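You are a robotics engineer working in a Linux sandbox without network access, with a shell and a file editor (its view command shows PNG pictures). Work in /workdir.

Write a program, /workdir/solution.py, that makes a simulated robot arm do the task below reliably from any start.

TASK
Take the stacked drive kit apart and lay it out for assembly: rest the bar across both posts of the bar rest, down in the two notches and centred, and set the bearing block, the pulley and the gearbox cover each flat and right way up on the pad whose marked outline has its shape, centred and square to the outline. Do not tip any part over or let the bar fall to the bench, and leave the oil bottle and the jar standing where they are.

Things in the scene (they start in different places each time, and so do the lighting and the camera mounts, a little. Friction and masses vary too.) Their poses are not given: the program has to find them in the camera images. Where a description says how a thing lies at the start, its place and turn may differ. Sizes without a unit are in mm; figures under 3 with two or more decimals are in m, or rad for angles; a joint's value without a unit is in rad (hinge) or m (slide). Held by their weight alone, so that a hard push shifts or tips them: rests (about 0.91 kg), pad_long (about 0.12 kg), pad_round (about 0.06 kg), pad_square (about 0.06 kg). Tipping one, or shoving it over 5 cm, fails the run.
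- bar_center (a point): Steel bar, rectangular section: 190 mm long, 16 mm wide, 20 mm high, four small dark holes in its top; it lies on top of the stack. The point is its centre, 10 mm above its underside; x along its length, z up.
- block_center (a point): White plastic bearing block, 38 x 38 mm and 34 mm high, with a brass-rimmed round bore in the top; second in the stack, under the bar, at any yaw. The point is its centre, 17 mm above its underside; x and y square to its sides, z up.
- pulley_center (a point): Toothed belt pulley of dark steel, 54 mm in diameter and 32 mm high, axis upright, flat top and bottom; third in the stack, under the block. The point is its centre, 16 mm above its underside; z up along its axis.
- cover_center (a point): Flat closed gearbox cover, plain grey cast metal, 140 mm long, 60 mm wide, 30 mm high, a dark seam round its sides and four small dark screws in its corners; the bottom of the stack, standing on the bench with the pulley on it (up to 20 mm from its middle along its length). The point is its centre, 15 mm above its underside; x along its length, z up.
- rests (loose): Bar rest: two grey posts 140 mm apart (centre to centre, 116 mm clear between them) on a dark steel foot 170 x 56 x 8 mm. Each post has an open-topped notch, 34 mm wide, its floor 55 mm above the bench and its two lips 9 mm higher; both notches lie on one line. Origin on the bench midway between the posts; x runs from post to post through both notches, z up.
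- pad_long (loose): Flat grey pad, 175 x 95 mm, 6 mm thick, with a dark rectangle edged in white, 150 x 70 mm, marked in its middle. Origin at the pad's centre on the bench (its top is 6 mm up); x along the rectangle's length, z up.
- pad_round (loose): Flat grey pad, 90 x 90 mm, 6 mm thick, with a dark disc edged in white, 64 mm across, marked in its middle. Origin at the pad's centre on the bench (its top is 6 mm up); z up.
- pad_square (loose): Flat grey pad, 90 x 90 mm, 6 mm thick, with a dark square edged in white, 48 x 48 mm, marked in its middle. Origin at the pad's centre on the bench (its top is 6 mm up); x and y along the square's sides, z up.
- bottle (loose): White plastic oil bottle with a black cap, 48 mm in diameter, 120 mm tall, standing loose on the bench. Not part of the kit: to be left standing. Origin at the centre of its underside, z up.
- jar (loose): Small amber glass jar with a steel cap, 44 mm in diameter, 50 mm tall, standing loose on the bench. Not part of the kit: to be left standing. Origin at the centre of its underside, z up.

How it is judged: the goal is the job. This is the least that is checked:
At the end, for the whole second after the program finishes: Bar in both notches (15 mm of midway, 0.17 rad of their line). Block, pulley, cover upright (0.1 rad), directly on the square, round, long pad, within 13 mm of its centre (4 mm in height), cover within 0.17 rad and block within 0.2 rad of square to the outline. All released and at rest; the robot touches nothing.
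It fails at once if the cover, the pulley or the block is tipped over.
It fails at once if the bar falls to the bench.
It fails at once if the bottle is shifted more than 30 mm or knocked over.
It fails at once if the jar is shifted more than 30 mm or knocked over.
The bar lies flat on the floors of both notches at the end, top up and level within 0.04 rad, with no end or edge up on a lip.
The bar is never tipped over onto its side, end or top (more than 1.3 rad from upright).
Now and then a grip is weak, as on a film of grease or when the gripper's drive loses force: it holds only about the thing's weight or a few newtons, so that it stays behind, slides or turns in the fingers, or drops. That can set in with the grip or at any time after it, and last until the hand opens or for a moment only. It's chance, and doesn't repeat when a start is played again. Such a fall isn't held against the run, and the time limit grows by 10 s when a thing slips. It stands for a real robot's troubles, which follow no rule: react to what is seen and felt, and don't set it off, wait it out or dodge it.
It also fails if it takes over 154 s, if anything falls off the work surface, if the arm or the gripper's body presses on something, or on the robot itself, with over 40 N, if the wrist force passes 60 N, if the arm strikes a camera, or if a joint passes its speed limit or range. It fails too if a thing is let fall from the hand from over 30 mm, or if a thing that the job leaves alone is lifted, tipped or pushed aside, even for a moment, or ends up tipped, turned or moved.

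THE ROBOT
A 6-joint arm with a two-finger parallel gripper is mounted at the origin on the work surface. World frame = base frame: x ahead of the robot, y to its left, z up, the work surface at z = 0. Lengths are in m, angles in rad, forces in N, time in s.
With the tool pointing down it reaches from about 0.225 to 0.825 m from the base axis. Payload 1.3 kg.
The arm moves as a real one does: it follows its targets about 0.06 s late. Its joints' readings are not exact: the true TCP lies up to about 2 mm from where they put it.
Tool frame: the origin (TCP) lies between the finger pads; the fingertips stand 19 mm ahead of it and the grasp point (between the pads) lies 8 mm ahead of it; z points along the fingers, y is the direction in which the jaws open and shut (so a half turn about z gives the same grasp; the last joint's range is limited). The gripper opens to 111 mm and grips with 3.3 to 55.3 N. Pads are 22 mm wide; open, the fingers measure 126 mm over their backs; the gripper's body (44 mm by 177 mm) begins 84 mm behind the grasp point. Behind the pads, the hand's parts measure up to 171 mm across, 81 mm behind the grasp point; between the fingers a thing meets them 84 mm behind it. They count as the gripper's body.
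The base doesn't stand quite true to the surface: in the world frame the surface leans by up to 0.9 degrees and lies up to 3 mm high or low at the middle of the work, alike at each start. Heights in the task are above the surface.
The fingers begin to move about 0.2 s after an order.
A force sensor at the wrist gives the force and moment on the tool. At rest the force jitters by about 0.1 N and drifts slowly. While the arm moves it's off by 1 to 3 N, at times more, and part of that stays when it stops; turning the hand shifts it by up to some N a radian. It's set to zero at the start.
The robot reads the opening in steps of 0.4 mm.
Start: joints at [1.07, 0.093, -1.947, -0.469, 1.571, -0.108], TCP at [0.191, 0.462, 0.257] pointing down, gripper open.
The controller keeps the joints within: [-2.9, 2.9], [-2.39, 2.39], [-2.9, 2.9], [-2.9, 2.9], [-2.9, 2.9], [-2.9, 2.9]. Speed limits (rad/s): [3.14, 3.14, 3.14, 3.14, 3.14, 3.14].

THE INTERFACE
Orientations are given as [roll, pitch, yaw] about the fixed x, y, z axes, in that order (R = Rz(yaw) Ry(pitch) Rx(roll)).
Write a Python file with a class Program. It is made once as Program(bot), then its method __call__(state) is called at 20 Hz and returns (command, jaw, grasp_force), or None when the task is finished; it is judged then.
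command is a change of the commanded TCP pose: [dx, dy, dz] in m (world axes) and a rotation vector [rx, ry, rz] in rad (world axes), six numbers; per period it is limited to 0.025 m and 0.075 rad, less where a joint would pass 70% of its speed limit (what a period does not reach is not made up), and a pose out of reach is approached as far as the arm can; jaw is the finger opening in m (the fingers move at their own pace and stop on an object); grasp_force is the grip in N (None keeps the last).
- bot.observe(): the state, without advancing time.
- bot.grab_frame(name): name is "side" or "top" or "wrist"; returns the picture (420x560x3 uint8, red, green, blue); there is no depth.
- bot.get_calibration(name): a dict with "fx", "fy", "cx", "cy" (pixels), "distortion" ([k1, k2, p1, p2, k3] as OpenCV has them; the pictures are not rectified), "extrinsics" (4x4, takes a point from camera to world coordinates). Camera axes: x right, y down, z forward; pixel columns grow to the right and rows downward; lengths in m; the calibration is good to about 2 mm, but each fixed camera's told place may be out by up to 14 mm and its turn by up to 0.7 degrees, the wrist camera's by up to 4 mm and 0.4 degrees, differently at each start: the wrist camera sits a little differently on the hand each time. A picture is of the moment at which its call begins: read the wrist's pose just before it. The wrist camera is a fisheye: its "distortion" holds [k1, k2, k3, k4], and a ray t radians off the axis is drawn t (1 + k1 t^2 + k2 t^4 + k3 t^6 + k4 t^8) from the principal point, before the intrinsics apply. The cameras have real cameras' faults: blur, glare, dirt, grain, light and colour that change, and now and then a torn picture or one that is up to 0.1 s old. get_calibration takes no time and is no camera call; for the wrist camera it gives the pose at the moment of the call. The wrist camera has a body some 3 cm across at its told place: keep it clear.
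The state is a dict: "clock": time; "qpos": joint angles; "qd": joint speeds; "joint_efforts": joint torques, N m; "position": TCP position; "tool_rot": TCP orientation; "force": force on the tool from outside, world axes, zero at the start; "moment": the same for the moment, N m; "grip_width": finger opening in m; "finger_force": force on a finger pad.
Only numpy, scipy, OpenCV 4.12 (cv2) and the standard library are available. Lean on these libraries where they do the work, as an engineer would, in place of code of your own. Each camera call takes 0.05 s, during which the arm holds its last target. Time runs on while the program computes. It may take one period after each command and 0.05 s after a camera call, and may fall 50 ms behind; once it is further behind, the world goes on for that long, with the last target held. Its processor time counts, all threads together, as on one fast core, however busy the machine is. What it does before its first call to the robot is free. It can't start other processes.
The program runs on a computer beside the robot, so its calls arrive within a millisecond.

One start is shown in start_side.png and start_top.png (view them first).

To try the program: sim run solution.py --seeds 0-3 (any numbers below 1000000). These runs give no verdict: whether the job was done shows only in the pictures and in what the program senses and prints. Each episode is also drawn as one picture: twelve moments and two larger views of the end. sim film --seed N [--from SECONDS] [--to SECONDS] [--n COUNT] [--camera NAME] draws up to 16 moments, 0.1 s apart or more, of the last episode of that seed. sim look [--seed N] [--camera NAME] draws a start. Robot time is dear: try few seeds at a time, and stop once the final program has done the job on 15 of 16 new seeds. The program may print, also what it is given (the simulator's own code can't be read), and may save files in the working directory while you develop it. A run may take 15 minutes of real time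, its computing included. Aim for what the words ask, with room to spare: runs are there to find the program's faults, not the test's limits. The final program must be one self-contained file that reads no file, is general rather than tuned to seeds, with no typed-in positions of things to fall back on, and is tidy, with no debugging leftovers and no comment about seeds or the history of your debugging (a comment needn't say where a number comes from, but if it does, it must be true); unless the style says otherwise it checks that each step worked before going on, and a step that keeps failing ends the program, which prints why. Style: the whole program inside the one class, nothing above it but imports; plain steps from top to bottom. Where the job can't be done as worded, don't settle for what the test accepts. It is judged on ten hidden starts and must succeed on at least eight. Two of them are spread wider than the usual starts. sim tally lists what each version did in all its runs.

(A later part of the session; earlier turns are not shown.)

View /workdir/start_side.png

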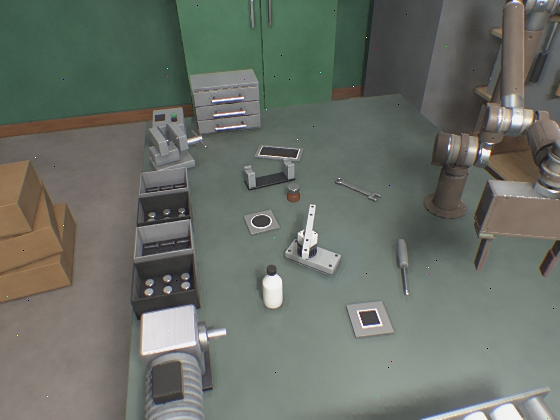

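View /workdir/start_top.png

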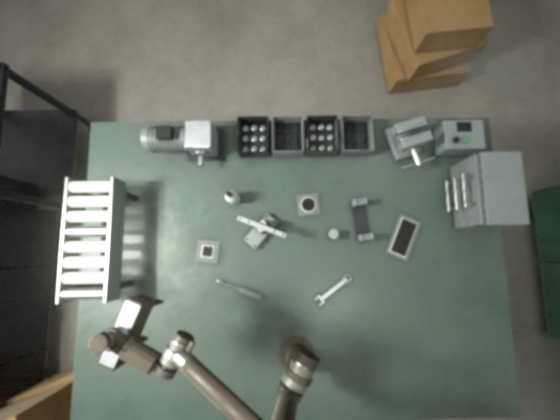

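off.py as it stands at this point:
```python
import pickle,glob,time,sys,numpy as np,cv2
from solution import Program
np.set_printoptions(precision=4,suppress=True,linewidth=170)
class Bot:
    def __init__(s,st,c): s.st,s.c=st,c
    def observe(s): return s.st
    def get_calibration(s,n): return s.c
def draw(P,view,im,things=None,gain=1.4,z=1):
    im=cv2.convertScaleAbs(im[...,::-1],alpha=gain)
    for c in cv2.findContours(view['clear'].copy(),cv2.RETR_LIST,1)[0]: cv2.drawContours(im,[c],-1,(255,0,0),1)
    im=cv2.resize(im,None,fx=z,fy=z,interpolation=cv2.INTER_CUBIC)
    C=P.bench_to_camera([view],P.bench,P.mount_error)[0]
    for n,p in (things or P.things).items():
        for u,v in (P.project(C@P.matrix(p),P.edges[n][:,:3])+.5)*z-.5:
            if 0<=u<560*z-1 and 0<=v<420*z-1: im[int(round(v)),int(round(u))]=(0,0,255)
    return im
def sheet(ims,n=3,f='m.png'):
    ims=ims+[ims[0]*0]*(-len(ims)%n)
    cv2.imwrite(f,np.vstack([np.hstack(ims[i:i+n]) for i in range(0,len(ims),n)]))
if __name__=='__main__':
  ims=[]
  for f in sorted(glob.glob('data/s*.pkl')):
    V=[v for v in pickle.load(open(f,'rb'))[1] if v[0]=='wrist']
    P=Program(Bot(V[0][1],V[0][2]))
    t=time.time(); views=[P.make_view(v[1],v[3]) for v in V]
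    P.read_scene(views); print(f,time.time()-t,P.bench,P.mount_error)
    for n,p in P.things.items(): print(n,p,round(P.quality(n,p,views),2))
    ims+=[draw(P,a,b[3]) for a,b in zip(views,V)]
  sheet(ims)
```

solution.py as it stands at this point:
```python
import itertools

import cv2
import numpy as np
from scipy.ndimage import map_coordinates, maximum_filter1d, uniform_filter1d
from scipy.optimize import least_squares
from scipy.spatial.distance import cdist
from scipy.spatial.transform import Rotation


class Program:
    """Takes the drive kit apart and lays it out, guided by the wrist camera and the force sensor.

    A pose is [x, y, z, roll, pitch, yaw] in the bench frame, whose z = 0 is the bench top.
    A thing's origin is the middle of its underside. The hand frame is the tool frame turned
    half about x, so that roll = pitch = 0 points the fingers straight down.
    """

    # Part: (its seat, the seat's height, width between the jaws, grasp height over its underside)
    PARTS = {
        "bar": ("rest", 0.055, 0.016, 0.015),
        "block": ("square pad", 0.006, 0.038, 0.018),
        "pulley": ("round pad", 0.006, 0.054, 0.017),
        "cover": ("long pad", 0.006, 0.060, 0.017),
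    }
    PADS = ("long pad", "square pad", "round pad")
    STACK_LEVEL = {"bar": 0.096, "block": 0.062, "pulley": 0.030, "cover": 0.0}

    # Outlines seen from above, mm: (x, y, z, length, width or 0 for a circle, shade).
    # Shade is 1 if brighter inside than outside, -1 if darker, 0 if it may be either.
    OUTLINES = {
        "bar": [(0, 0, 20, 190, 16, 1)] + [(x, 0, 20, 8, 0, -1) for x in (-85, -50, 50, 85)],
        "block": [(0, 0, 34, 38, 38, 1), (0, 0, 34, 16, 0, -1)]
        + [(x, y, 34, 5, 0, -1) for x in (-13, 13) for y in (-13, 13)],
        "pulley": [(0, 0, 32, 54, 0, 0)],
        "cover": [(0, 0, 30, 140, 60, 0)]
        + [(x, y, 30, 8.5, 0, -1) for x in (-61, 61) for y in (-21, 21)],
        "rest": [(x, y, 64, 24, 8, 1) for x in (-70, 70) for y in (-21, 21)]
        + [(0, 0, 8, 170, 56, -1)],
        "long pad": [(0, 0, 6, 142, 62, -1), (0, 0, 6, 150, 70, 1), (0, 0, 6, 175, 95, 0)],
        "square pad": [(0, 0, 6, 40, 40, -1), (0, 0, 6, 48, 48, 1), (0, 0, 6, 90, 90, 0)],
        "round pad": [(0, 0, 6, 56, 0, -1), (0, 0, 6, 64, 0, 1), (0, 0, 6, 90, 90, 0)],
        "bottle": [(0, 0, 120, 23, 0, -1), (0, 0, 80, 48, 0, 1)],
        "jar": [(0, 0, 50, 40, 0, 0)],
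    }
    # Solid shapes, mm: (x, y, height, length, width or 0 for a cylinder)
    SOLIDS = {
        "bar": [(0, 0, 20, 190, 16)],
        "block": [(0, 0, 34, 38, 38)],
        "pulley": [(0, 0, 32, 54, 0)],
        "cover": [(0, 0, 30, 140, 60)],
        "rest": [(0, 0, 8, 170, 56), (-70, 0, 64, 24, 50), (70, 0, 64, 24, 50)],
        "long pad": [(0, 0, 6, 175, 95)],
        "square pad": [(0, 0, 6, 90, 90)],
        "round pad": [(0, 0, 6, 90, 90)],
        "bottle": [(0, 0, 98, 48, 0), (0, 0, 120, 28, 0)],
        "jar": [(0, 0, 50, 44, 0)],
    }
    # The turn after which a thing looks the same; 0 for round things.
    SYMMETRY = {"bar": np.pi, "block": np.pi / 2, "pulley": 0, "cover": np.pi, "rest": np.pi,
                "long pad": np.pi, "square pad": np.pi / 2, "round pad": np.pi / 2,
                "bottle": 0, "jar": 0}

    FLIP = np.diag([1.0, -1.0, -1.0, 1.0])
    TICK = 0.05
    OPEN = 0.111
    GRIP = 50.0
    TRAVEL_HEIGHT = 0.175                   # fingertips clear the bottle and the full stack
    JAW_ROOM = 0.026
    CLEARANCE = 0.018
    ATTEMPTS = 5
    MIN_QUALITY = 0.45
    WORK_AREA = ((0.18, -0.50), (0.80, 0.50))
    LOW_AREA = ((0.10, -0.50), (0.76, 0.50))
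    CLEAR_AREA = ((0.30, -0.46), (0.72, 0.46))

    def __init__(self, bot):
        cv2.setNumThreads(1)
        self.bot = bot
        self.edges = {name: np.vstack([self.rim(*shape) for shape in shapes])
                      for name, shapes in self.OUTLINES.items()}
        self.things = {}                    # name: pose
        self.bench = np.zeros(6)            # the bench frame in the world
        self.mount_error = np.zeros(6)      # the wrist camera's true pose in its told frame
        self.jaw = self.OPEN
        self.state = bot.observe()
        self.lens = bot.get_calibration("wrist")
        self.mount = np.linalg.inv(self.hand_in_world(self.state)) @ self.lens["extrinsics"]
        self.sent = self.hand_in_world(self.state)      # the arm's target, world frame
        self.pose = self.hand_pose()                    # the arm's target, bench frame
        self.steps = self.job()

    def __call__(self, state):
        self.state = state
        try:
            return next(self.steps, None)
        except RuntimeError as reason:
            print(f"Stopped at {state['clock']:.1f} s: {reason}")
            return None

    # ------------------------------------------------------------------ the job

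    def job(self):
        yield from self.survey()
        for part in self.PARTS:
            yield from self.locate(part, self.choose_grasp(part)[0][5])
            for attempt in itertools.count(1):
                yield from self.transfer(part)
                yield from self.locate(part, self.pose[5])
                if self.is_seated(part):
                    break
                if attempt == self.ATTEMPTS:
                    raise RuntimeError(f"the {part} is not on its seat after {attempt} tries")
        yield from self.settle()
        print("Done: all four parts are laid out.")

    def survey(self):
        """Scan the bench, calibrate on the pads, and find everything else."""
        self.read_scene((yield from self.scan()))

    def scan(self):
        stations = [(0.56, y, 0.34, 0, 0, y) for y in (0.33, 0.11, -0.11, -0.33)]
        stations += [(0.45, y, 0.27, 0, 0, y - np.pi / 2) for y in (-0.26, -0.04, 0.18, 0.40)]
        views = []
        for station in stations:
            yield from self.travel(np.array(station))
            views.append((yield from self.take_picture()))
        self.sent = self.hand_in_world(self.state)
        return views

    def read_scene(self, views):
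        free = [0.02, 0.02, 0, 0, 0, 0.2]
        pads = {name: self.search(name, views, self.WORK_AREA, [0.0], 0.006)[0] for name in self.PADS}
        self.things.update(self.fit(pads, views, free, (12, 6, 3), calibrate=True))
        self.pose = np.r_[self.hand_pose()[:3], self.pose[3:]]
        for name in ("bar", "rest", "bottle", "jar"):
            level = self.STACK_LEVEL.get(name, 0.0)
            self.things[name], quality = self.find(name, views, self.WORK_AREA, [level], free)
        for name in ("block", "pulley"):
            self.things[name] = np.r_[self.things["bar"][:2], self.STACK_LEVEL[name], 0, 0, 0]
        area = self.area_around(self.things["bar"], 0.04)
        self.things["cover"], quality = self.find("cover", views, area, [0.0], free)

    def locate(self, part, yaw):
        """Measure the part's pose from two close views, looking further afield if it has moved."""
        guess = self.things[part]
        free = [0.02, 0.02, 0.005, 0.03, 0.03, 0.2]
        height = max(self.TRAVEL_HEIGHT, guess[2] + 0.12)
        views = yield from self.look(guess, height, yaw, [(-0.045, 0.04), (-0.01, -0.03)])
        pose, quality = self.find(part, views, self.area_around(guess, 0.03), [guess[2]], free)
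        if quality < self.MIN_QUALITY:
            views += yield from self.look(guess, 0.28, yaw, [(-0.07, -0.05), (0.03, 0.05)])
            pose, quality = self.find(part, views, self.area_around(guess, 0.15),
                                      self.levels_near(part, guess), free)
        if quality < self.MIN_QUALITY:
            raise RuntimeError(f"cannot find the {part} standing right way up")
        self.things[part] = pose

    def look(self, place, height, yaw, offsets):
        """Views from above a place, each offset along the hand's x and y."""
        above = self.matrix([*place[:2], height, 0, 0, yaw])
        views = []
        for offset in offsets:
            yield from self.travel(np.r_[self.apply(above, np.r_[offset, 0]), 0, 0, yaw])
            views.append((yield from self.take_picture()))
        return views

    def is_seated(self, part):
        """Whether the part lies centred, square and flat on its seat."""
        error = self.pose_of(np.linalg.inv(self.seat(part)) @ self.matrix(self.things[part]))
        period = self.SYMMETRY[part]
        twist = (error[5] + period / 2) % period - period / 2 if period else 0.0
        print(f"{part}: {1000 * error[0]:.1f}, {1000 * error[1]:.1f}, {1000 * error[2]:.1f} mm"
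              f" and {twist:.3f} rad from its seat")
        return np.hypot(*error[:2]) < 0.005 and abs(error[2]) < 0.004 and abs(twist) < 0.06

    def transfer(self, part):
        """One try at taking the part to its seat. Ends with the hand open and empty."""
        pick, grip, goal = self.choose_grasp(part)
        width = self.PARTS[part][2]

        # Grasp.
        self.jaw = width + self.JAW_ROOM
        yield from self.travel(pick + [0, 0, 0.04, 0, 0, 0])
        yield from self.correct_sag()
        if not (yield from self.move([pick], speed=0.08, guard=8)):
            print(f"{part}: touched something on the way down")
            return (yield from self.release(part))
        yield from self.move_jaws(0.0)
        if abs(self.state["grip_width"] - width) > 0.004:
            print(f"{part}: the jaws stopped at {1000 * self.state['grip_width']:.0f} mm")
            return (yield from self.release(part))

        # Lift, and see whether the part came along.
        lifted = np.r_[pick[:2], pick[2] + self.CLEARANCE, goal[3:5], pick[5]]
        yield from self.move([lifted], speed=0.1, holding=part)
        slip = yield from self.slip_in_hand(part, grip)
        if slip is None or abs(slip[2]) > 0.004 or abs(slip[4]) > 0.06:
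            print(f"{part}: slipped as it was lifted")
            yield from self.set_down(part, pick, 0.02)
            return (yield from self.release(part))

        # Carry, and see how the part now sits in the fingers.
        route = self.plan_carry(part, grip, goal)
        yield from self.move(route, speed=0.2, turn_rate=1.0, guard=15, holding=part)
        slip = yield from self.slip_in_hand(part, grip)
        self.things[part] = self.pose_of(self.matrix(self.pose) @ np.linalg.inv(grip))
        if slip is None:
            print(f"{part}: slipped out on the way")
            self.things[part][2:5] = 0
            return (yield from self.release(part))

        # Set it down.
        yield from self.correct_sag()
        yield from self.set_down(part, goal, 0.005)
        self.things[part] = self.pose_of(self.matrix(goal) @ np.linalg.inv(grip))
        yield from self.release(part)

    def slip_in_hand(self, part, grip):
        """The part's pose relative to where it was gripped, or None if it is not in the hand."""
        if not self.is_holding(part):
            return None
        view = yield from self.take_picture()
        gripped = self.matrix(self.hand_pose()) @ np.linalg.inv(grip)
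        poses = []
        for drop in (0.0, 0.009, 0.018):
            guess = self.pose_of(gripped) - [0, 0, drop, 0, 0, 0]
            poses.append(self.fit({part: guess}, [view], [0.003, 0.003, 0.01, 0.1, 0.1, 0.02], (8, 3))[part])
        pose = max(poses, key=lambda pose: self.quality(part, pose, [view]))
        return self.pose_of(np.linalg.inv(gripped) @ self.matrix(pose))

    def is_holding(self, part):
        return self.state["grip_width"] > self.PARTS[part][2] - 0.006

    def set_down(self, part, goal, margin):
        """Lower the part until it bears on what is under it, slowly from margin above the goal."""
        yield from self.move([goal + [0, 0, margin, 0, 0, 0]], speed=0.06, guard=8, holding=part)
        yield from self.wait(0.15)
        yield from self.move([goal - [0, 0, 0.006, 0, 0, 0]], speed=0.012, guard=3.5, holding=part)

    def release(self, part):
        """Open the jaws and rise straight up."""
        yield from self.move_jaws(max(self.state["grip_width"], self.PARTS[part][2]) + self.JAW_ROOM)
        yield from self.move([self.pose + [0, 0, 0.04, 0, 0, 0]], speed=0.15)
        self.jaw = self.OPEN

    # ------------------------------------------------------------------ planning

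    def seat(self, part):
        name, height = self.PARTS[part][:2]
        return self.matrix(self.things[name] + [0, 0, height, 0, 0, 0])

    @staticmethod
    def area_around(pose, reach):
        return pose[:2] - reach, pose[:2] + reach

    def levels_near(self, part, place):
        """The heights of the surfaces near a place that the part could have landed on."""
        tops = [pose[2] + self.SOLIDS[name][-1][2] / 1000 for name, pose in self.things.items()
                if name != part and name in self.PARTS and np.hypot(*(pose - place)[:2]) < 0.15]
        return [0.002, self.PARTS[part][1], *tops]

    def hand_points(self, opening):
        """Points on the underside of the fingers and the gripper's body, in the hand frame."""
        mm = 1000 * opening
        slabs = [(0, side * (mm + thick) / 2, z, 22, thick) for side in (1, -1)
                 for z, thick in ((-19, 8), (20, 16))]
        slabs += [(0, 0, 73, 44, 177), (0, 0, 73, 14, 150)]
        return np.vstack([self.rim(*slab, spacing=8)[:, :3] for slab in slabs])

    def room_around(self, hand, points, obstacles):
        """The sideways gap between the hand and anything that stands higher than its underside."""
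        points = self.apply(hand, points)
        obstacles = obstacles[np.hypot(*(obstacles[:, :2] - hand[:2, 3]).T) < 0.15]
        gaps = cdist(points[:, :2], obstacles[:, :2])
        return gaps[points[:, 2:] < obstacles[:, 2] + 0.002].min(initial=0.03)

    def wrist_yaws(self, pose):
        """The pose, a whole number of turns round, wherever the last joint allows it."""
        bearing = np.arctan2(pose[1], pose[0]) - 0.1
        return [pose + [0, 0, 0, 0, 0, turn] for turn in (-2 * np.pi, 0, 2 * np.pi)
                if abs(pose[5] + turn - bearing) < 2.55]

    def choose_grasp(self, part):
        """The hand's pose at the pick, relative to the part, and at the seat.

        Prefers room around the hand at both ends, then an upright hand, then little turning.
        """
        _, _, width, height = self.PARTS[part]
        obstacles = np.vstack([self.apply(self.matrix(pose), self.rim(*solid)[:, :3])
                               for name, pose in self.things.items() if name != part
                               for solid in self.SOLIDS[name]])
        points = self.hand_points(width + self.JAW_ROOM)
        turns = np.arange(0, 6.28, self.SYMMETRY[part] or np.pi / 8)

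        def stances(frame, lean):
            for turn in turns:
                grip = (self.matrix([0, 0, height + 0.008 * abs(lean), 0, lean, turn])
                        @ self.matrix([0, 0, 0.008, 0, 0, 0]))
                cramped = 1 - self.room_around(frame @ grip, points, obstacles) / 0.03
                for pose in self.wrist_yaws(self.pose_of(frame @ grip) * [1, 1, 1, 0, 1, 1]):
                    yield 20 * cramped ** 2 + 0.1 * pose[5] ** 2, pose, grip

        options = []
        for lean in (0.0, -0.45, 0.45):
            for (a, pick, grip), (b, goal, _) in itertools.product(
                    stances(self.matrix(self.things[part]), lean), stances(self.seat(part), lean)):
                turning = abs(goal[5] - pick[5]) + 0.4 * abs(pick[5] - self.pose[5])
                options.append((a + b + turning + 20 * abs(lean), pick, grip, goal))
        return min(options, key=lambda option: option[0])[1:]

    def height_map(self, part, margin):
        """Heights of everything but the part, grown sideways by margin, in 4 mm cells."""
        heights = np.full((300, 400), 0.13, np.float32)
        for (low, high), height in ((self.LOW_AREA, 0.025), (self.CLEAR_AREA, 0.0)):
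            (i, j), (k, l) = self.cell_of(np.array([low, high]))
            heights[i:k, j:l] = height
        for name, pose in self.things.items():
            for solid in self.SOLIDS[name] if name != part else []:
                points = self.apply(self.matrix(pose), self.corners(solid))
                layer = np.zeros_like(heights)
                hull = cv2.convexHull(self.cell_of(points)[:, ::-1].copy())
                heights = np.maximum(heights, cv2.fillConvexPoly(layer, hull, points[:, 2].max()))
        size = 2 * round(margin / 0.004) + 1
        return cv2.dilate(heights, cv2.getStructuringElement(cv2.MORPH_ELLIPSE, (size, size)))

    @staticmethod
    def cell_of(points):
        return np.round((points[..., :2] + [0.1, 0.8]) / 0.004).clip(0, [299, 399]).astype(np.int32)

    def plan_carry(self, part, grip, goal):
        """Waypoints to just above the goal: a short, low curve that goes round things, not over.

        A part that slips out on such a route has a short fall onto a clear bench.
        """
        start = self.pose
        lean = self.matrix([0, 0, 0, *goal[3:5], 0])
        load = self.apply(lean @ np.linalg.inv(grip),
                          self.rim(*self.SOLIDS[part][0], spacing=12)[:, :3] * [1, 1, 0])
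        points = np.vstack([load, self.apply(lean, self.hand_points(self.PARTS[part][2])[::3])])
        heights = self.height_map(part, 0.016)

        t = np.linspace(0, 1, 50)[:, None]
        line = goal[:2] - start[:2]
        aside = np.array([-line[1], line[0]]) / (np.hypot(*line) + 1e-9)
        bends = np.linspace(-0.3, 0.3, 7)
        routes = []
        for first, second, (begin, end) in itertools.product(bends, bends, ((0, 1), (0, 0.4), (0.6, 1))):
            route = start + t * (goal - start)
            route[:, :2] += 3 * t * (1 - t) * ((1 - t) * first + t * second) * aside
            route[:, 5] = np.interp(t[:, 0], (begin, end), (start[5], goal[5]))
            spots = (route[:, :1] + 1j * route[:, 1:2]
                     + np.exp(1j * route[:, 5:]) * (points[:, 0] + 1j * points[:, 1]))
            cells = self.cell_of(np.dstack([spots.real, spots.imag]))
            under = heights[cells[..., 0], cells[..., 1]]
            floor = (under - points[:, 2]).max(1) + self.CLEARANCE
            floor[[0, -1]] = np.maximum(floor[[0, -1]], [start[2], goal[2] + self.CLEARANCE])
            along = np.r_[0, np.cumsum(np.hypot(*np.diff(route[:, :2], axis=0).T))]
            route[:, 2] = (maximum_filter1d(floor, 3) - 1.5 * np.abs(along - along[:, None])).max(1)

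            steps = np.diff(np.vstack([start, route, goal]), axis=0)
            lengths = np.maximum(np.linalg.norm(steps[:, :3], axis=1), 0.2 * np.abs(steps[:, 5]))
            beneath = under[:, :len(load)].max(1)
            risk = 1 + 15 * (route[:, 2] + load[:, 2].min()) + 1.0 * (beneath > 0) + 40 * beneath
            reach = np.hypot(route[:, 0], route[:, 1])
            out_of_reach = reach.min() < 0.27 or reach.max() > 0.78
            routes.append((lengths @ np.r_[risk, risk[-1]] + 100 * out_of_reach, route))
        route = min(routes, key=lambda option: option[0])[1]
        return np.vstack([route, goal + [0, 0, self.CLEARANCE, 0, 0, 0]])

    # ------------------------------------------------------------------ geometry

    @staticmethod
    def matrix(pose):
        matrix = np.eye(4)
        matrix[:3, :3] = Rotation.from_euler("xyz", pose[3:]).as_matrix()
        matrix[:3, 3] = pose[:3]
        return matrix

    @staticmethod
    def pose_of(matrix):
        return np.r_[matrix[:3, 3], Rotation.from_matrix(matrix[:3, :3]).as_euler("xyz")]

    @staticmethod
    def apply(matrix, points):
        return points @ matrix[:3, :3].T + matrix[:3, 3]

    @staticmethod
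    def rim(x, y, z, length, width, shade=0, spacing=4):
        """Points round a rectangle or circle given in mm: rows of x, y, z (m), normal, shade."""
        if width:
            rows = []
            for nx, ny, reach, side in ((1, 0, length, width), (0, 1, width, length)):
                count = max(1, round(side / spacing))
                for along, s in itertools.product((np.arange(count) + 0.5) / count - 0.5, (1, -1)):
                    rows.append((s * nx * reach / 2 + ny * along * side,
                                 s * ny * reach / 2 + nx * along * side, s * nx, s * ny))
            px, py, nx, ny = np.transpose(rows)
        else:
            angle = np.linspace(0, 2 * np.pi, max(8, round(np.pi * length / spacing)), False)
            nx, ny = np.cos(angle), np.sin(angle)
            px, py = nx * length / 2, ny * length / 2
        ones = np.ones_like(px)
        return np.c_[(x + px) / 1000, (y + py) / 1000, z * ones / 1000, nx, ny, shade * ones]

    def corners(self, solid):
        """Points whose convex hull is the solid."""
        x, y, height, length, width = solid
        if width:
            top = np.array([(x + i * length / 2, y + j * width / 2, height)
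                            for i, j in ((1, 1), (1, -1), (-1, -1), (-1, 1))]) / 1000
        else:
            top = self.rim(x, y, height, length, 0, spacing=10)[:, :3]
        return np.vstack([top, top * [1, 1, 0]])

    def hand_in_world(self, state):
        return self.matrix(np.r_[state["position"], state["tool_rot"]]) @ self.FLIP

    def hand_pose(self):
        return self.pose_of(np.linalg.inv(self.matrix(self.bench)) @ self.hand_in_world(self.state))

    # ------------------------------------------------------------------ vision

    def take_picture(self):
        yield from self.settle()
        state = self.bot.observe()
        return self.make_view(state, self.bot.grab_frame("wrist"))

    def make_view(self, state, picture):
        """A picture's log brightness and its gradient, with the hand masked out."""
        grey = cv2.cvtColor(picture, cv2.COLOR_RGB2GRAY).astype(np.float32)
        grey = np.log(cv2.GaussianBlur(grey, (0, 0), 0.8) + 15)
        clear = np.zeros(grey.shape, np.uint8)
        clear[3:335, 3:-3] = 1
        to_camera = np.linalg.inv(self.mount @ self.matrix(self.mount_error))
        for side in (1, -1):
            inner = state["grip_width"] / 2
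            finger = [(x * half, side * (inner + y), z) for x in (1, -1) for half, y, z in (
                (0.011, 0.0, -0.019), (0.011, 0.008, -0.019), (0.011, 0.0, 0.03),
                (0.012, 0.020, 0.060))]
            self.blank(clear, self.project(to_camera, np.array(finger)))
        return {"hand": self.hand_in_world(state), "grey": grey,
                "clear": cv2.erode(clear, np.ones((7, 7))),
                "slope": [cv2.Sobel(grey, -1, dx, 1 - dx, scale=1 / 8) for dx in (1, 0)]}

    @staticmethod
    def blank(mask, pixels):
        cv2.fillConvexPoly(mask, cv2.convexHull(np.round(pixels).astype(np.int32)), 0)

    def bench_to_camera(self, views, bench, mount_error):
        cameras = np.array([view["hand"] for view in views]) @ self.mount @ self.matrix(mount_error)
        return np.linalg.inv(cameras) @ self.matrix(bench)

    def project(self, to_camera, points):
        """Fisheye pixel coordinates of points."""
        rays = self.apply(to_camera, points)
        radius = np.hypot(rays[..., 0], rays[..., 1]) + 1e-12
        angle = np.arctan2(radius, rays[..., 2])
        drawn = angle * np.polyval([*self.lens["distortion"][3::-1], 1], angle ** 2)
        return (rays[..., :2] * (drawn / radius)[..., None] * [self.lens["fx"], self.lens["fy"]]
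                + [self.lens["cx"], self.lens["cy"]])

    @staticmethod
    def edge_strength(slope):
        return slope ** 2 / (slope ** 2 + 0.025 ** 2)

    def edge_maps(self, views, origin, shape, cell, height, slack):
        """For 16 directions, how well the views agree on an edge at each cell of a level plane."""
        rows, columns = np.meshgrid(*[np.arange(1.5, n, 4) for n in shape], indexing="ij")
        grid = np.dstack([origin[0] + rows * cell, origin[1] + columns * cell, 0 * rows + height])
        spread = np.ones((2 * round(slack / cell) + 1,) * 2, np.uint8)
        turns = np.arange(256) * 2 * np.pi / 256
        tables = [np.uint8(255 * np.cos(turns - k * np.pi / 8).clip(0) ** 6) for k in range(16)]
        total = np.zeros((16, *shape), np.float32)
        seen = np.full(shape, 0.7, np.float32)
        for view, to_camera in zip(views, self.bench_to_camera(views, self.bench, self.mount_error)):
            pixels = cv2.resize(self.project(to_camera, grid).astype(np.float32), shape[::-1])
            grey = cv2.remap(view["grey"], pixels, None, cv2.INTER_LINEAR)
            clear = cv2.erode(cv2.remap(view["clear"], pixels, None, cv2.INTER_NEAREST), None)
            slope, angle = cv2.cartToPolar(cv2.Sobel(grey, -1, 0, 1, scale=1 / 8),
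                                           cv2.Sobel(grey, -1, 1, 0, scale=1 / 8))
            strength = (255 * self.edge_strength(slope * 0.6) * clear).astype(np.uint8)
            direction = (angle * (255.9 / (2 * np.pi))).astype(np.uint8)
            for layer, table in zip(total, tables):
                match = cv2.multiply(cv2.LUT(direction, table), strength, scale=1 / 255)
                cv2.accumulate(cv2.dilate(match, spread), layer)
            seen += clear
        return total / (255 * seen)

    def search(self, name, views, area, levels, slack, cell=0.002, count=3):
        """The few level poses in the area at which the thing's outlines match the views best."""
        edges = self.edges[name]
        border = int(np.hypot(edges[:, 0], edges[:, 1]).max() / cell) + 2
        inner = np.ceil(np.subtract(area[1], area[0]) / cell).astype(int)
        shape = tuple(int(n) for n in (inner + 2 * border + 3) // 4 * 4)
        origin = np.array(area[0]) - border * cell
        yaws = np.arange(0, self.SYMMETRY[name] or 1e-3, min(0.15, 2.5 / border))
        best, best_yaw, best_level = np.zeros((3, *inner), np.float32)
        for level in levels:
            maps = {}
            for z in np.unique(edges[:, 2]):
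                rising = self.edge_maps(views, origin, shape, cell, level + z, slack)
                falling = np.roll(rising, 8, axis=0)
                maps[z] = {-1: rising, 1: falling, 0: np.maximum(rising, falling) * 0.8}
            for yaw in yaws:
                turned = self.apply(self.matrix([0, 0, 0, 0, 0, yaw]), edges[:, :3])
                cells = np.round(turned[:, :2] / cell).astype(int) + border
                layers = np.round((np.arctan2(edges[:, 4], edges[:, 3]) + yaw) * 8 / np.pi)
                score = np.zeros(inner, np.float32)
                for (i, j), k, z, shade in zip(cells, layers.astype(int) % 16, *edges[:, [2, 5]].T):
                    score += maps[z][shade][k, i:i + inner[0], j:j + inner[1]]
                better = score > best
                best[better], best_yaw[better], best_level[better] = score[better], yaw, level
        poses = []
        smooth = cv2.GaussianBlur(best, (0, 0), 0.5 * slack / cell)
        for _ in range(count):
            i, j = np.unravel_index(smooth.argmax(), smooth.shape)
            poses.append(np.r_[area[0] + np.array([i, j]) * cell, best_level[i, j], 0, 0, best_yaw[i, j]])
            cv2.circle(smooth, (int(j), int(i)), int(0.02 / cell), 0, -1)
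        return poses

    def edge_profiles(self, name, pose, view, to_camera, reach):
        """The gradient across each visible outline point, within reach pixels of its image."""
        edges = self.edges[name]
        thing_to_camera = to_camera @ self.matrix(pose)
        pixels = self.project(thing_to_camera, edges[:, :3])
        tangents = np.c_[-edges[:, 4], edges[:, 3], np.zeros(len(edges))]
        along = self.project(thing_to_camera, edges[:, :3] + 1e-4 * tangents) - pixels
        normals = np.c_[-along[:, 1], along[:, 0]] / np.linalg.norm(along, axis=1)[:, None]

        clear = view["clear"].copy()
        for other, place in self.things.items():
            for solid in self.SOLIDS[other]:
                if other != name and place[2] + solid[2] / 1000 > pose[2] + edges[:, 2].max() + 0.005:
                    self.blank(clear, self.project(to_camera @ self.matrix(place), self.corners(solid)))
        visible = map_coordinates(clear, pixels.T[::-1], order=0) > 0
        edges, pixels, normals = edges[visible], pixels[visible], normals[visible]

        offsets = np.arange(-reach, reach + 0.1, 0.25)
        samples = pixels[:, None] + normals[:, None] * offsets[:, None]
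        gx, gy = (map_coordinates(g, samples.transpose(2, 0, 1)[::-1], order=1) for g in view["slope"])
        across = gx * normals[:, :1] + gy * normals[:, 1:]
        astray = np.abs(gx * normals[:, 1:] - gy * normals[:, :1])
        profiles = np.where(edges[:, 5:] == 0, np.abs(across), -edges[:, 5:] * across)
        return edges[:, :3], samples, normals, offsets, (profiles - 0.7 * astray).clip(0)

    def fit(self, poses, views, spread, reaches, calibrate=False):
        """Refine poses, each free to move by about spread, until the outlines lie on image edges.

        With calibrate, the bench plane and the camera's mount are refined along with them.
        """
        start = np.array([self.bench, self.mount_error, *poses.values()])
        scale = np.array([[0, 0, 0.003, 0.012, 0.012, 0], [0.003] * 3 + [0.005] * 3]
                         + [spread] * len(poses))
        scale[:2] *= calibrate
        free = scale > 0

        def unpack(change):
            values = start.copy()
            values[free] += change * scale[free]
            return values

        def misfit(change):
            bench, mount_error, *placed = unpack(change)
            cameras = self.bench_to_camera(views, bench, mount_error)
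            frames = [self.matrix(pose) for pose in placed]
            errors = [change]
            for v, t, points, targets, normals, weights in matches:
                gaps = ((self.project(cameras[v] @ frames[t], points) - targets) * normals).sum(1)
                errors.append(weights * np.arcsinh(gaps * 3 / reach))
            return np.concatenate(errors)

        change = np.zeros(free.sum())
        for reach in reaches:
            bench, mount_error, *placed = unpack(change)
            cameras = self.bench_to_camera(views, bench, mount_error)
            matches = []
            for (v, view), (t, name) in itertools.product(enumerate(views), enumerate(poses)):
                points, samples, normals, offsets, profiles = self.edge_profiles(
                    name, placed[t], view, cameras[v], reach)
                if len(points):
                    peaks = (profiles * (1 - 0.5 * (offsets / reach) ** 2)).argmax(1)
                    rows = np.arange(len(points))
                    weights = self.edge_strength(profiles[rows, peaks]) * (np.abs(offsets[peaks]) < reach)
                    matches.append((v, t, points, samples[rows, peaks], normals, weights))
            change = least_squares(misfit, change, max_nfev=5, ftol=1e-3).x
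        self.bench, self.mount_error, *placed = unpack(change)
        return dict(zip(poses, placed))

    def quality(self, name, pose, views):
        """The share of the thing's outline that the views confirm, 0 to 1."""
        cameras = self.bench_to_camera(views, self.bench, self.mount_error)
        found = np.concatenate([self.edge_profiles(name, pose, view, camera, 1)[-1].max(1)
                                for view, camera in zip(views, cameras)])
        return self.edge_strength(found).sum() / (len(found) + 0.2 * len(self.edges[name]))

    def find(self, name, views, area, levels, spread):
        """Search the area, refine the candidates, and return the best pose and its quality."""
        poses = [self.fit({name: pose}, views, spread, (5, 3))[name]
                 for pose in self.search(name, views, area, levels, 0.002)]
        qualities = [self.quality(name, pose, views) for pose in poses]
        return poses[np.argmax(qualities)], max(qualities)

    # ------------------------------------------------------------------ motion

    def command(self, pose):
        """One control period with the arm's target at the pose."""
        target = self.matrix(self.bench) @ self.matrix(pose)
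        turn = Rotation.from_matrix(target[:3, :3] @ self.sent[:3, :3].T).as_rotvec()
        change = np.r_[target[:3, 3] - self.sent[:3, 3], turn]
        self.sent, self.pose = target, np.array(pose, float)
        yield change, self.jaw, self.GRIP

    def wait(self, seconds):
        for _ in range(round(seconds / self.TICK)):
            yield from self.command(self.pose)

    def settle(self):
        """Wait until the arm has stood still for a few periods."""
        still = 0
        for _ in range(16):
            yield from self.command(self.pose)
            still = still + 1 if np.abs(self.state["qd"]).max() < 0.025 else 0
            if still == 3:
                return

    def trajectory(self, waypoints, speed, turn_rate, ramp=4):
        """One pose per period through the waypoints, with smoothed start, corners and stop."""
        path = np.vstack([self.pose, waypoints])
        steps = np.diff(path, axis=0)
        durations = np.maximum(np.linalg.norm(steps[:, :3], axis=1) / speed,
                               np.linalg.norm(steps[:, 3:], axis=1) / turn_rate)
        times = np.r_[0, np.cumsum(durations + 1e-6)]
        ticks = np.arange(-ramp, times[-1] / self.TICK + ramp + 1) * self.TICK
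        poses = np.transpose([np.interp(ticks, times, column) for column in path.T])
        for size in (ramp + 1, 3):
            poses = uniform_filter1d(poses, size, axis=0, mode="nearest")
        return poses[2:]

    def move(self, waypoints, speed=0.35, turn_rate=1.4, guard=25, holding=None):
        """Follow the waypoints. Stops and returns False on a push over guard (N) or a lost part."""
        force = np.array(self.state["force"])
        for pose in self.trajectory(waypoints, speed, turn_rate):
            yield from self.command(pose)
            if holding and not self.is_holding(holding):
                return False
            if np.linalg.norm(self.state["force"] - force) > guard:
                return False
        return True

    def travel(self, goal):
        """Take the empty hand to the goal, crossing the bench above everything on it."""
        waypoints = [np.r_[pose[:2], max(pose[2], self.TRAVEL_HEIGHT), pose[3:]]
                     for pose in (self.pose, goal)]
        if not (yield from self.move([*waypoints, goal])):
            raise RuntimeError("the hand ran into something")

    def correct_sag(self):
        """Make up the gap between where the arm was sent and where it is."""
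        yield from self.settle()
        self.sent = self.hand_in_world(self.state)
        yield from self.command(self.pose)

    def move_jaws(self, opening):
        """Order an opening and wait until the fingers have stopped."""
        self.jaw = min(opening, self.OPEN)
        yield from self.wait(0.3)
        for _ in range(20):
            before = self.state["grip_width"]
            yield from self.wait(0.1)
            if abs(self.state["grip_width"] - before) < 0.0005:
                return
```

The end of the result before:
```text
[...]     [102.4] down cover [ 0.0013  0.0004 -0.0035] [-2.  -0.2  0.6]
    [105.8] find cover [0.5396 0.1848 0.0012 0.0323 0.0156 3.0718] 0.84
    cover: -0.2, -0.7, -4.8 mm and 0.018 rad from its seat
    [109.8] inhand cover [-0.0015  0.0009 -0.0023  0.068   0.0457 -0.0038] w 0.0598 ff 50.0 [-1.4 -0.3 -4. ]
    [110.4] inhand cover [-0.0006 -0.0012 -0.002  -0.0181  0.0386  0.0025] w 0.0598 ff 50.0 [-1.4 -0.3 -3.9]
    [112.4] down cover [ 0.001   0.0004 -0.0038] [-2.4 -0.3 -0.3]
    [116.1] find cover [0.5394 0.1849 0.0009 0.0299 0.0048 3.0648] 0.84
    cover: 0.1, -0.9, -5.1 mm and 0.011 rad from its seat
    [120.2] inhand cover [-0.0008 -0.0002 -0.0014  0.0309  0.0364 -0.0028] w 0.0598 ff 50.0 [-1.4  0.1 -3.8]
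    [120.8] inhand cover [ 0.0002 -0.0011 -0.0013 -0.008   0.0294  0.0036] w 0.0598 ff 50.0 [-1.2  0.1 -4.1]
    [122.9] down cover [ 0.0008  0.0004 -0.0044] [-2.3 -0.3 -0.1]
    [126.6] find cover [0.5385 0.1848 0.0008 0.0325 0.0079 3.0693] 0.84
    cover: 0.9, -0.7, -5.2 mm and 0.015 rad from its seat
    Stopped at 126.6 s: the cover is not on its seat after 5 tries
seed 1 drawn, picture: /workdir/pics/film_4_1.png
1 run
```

View /workdir/pics/film_4_1.png

```bash
cd /workdir; cat > show.py <<'E'
from off import *
def load(f):
    D=pickle.load(open(f if '/' in f else f'runs/{f}.pkl','rb'))
    st=D['raw'][0][0]
    P=Program(Bot(st,D['lens'])); P.mount=np.linalg.inv(P.hand_in_world(D['log'][0]))@D['lens']['extrinsics']
    return D,P
if __name__=='__main__':
    D,P=load(sys.argv[1]); P.bench,P.mount_error=D['bench'],D['mount_error']
    ims=[]
    for k,name,ids,things,x in D['ev']:
        if k in sys.argv[2] and (len(sys.argv)<6 or name==sys.argv[5]):
            for i in ids:
                st,im=D['raw'][i]; o=draw(P,P.make_view(st,im),im,things if name is None else {name:things[name]})
                cv2.putText(o,f"{i} {k} {st['clock']:.1f}",(5,410),0,.6,(255,255,255)); ims.append(o)
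    sheet(ims[int(sys.argv[3]):int(sys.argv[4])])
E
python3 show.py 02c69fec find,hand 0 12; cp m.png m2.png;  python3 show.py 02c69fec find,hand 16 28
```

View /workdir/m2.png

View /workdir/m.png

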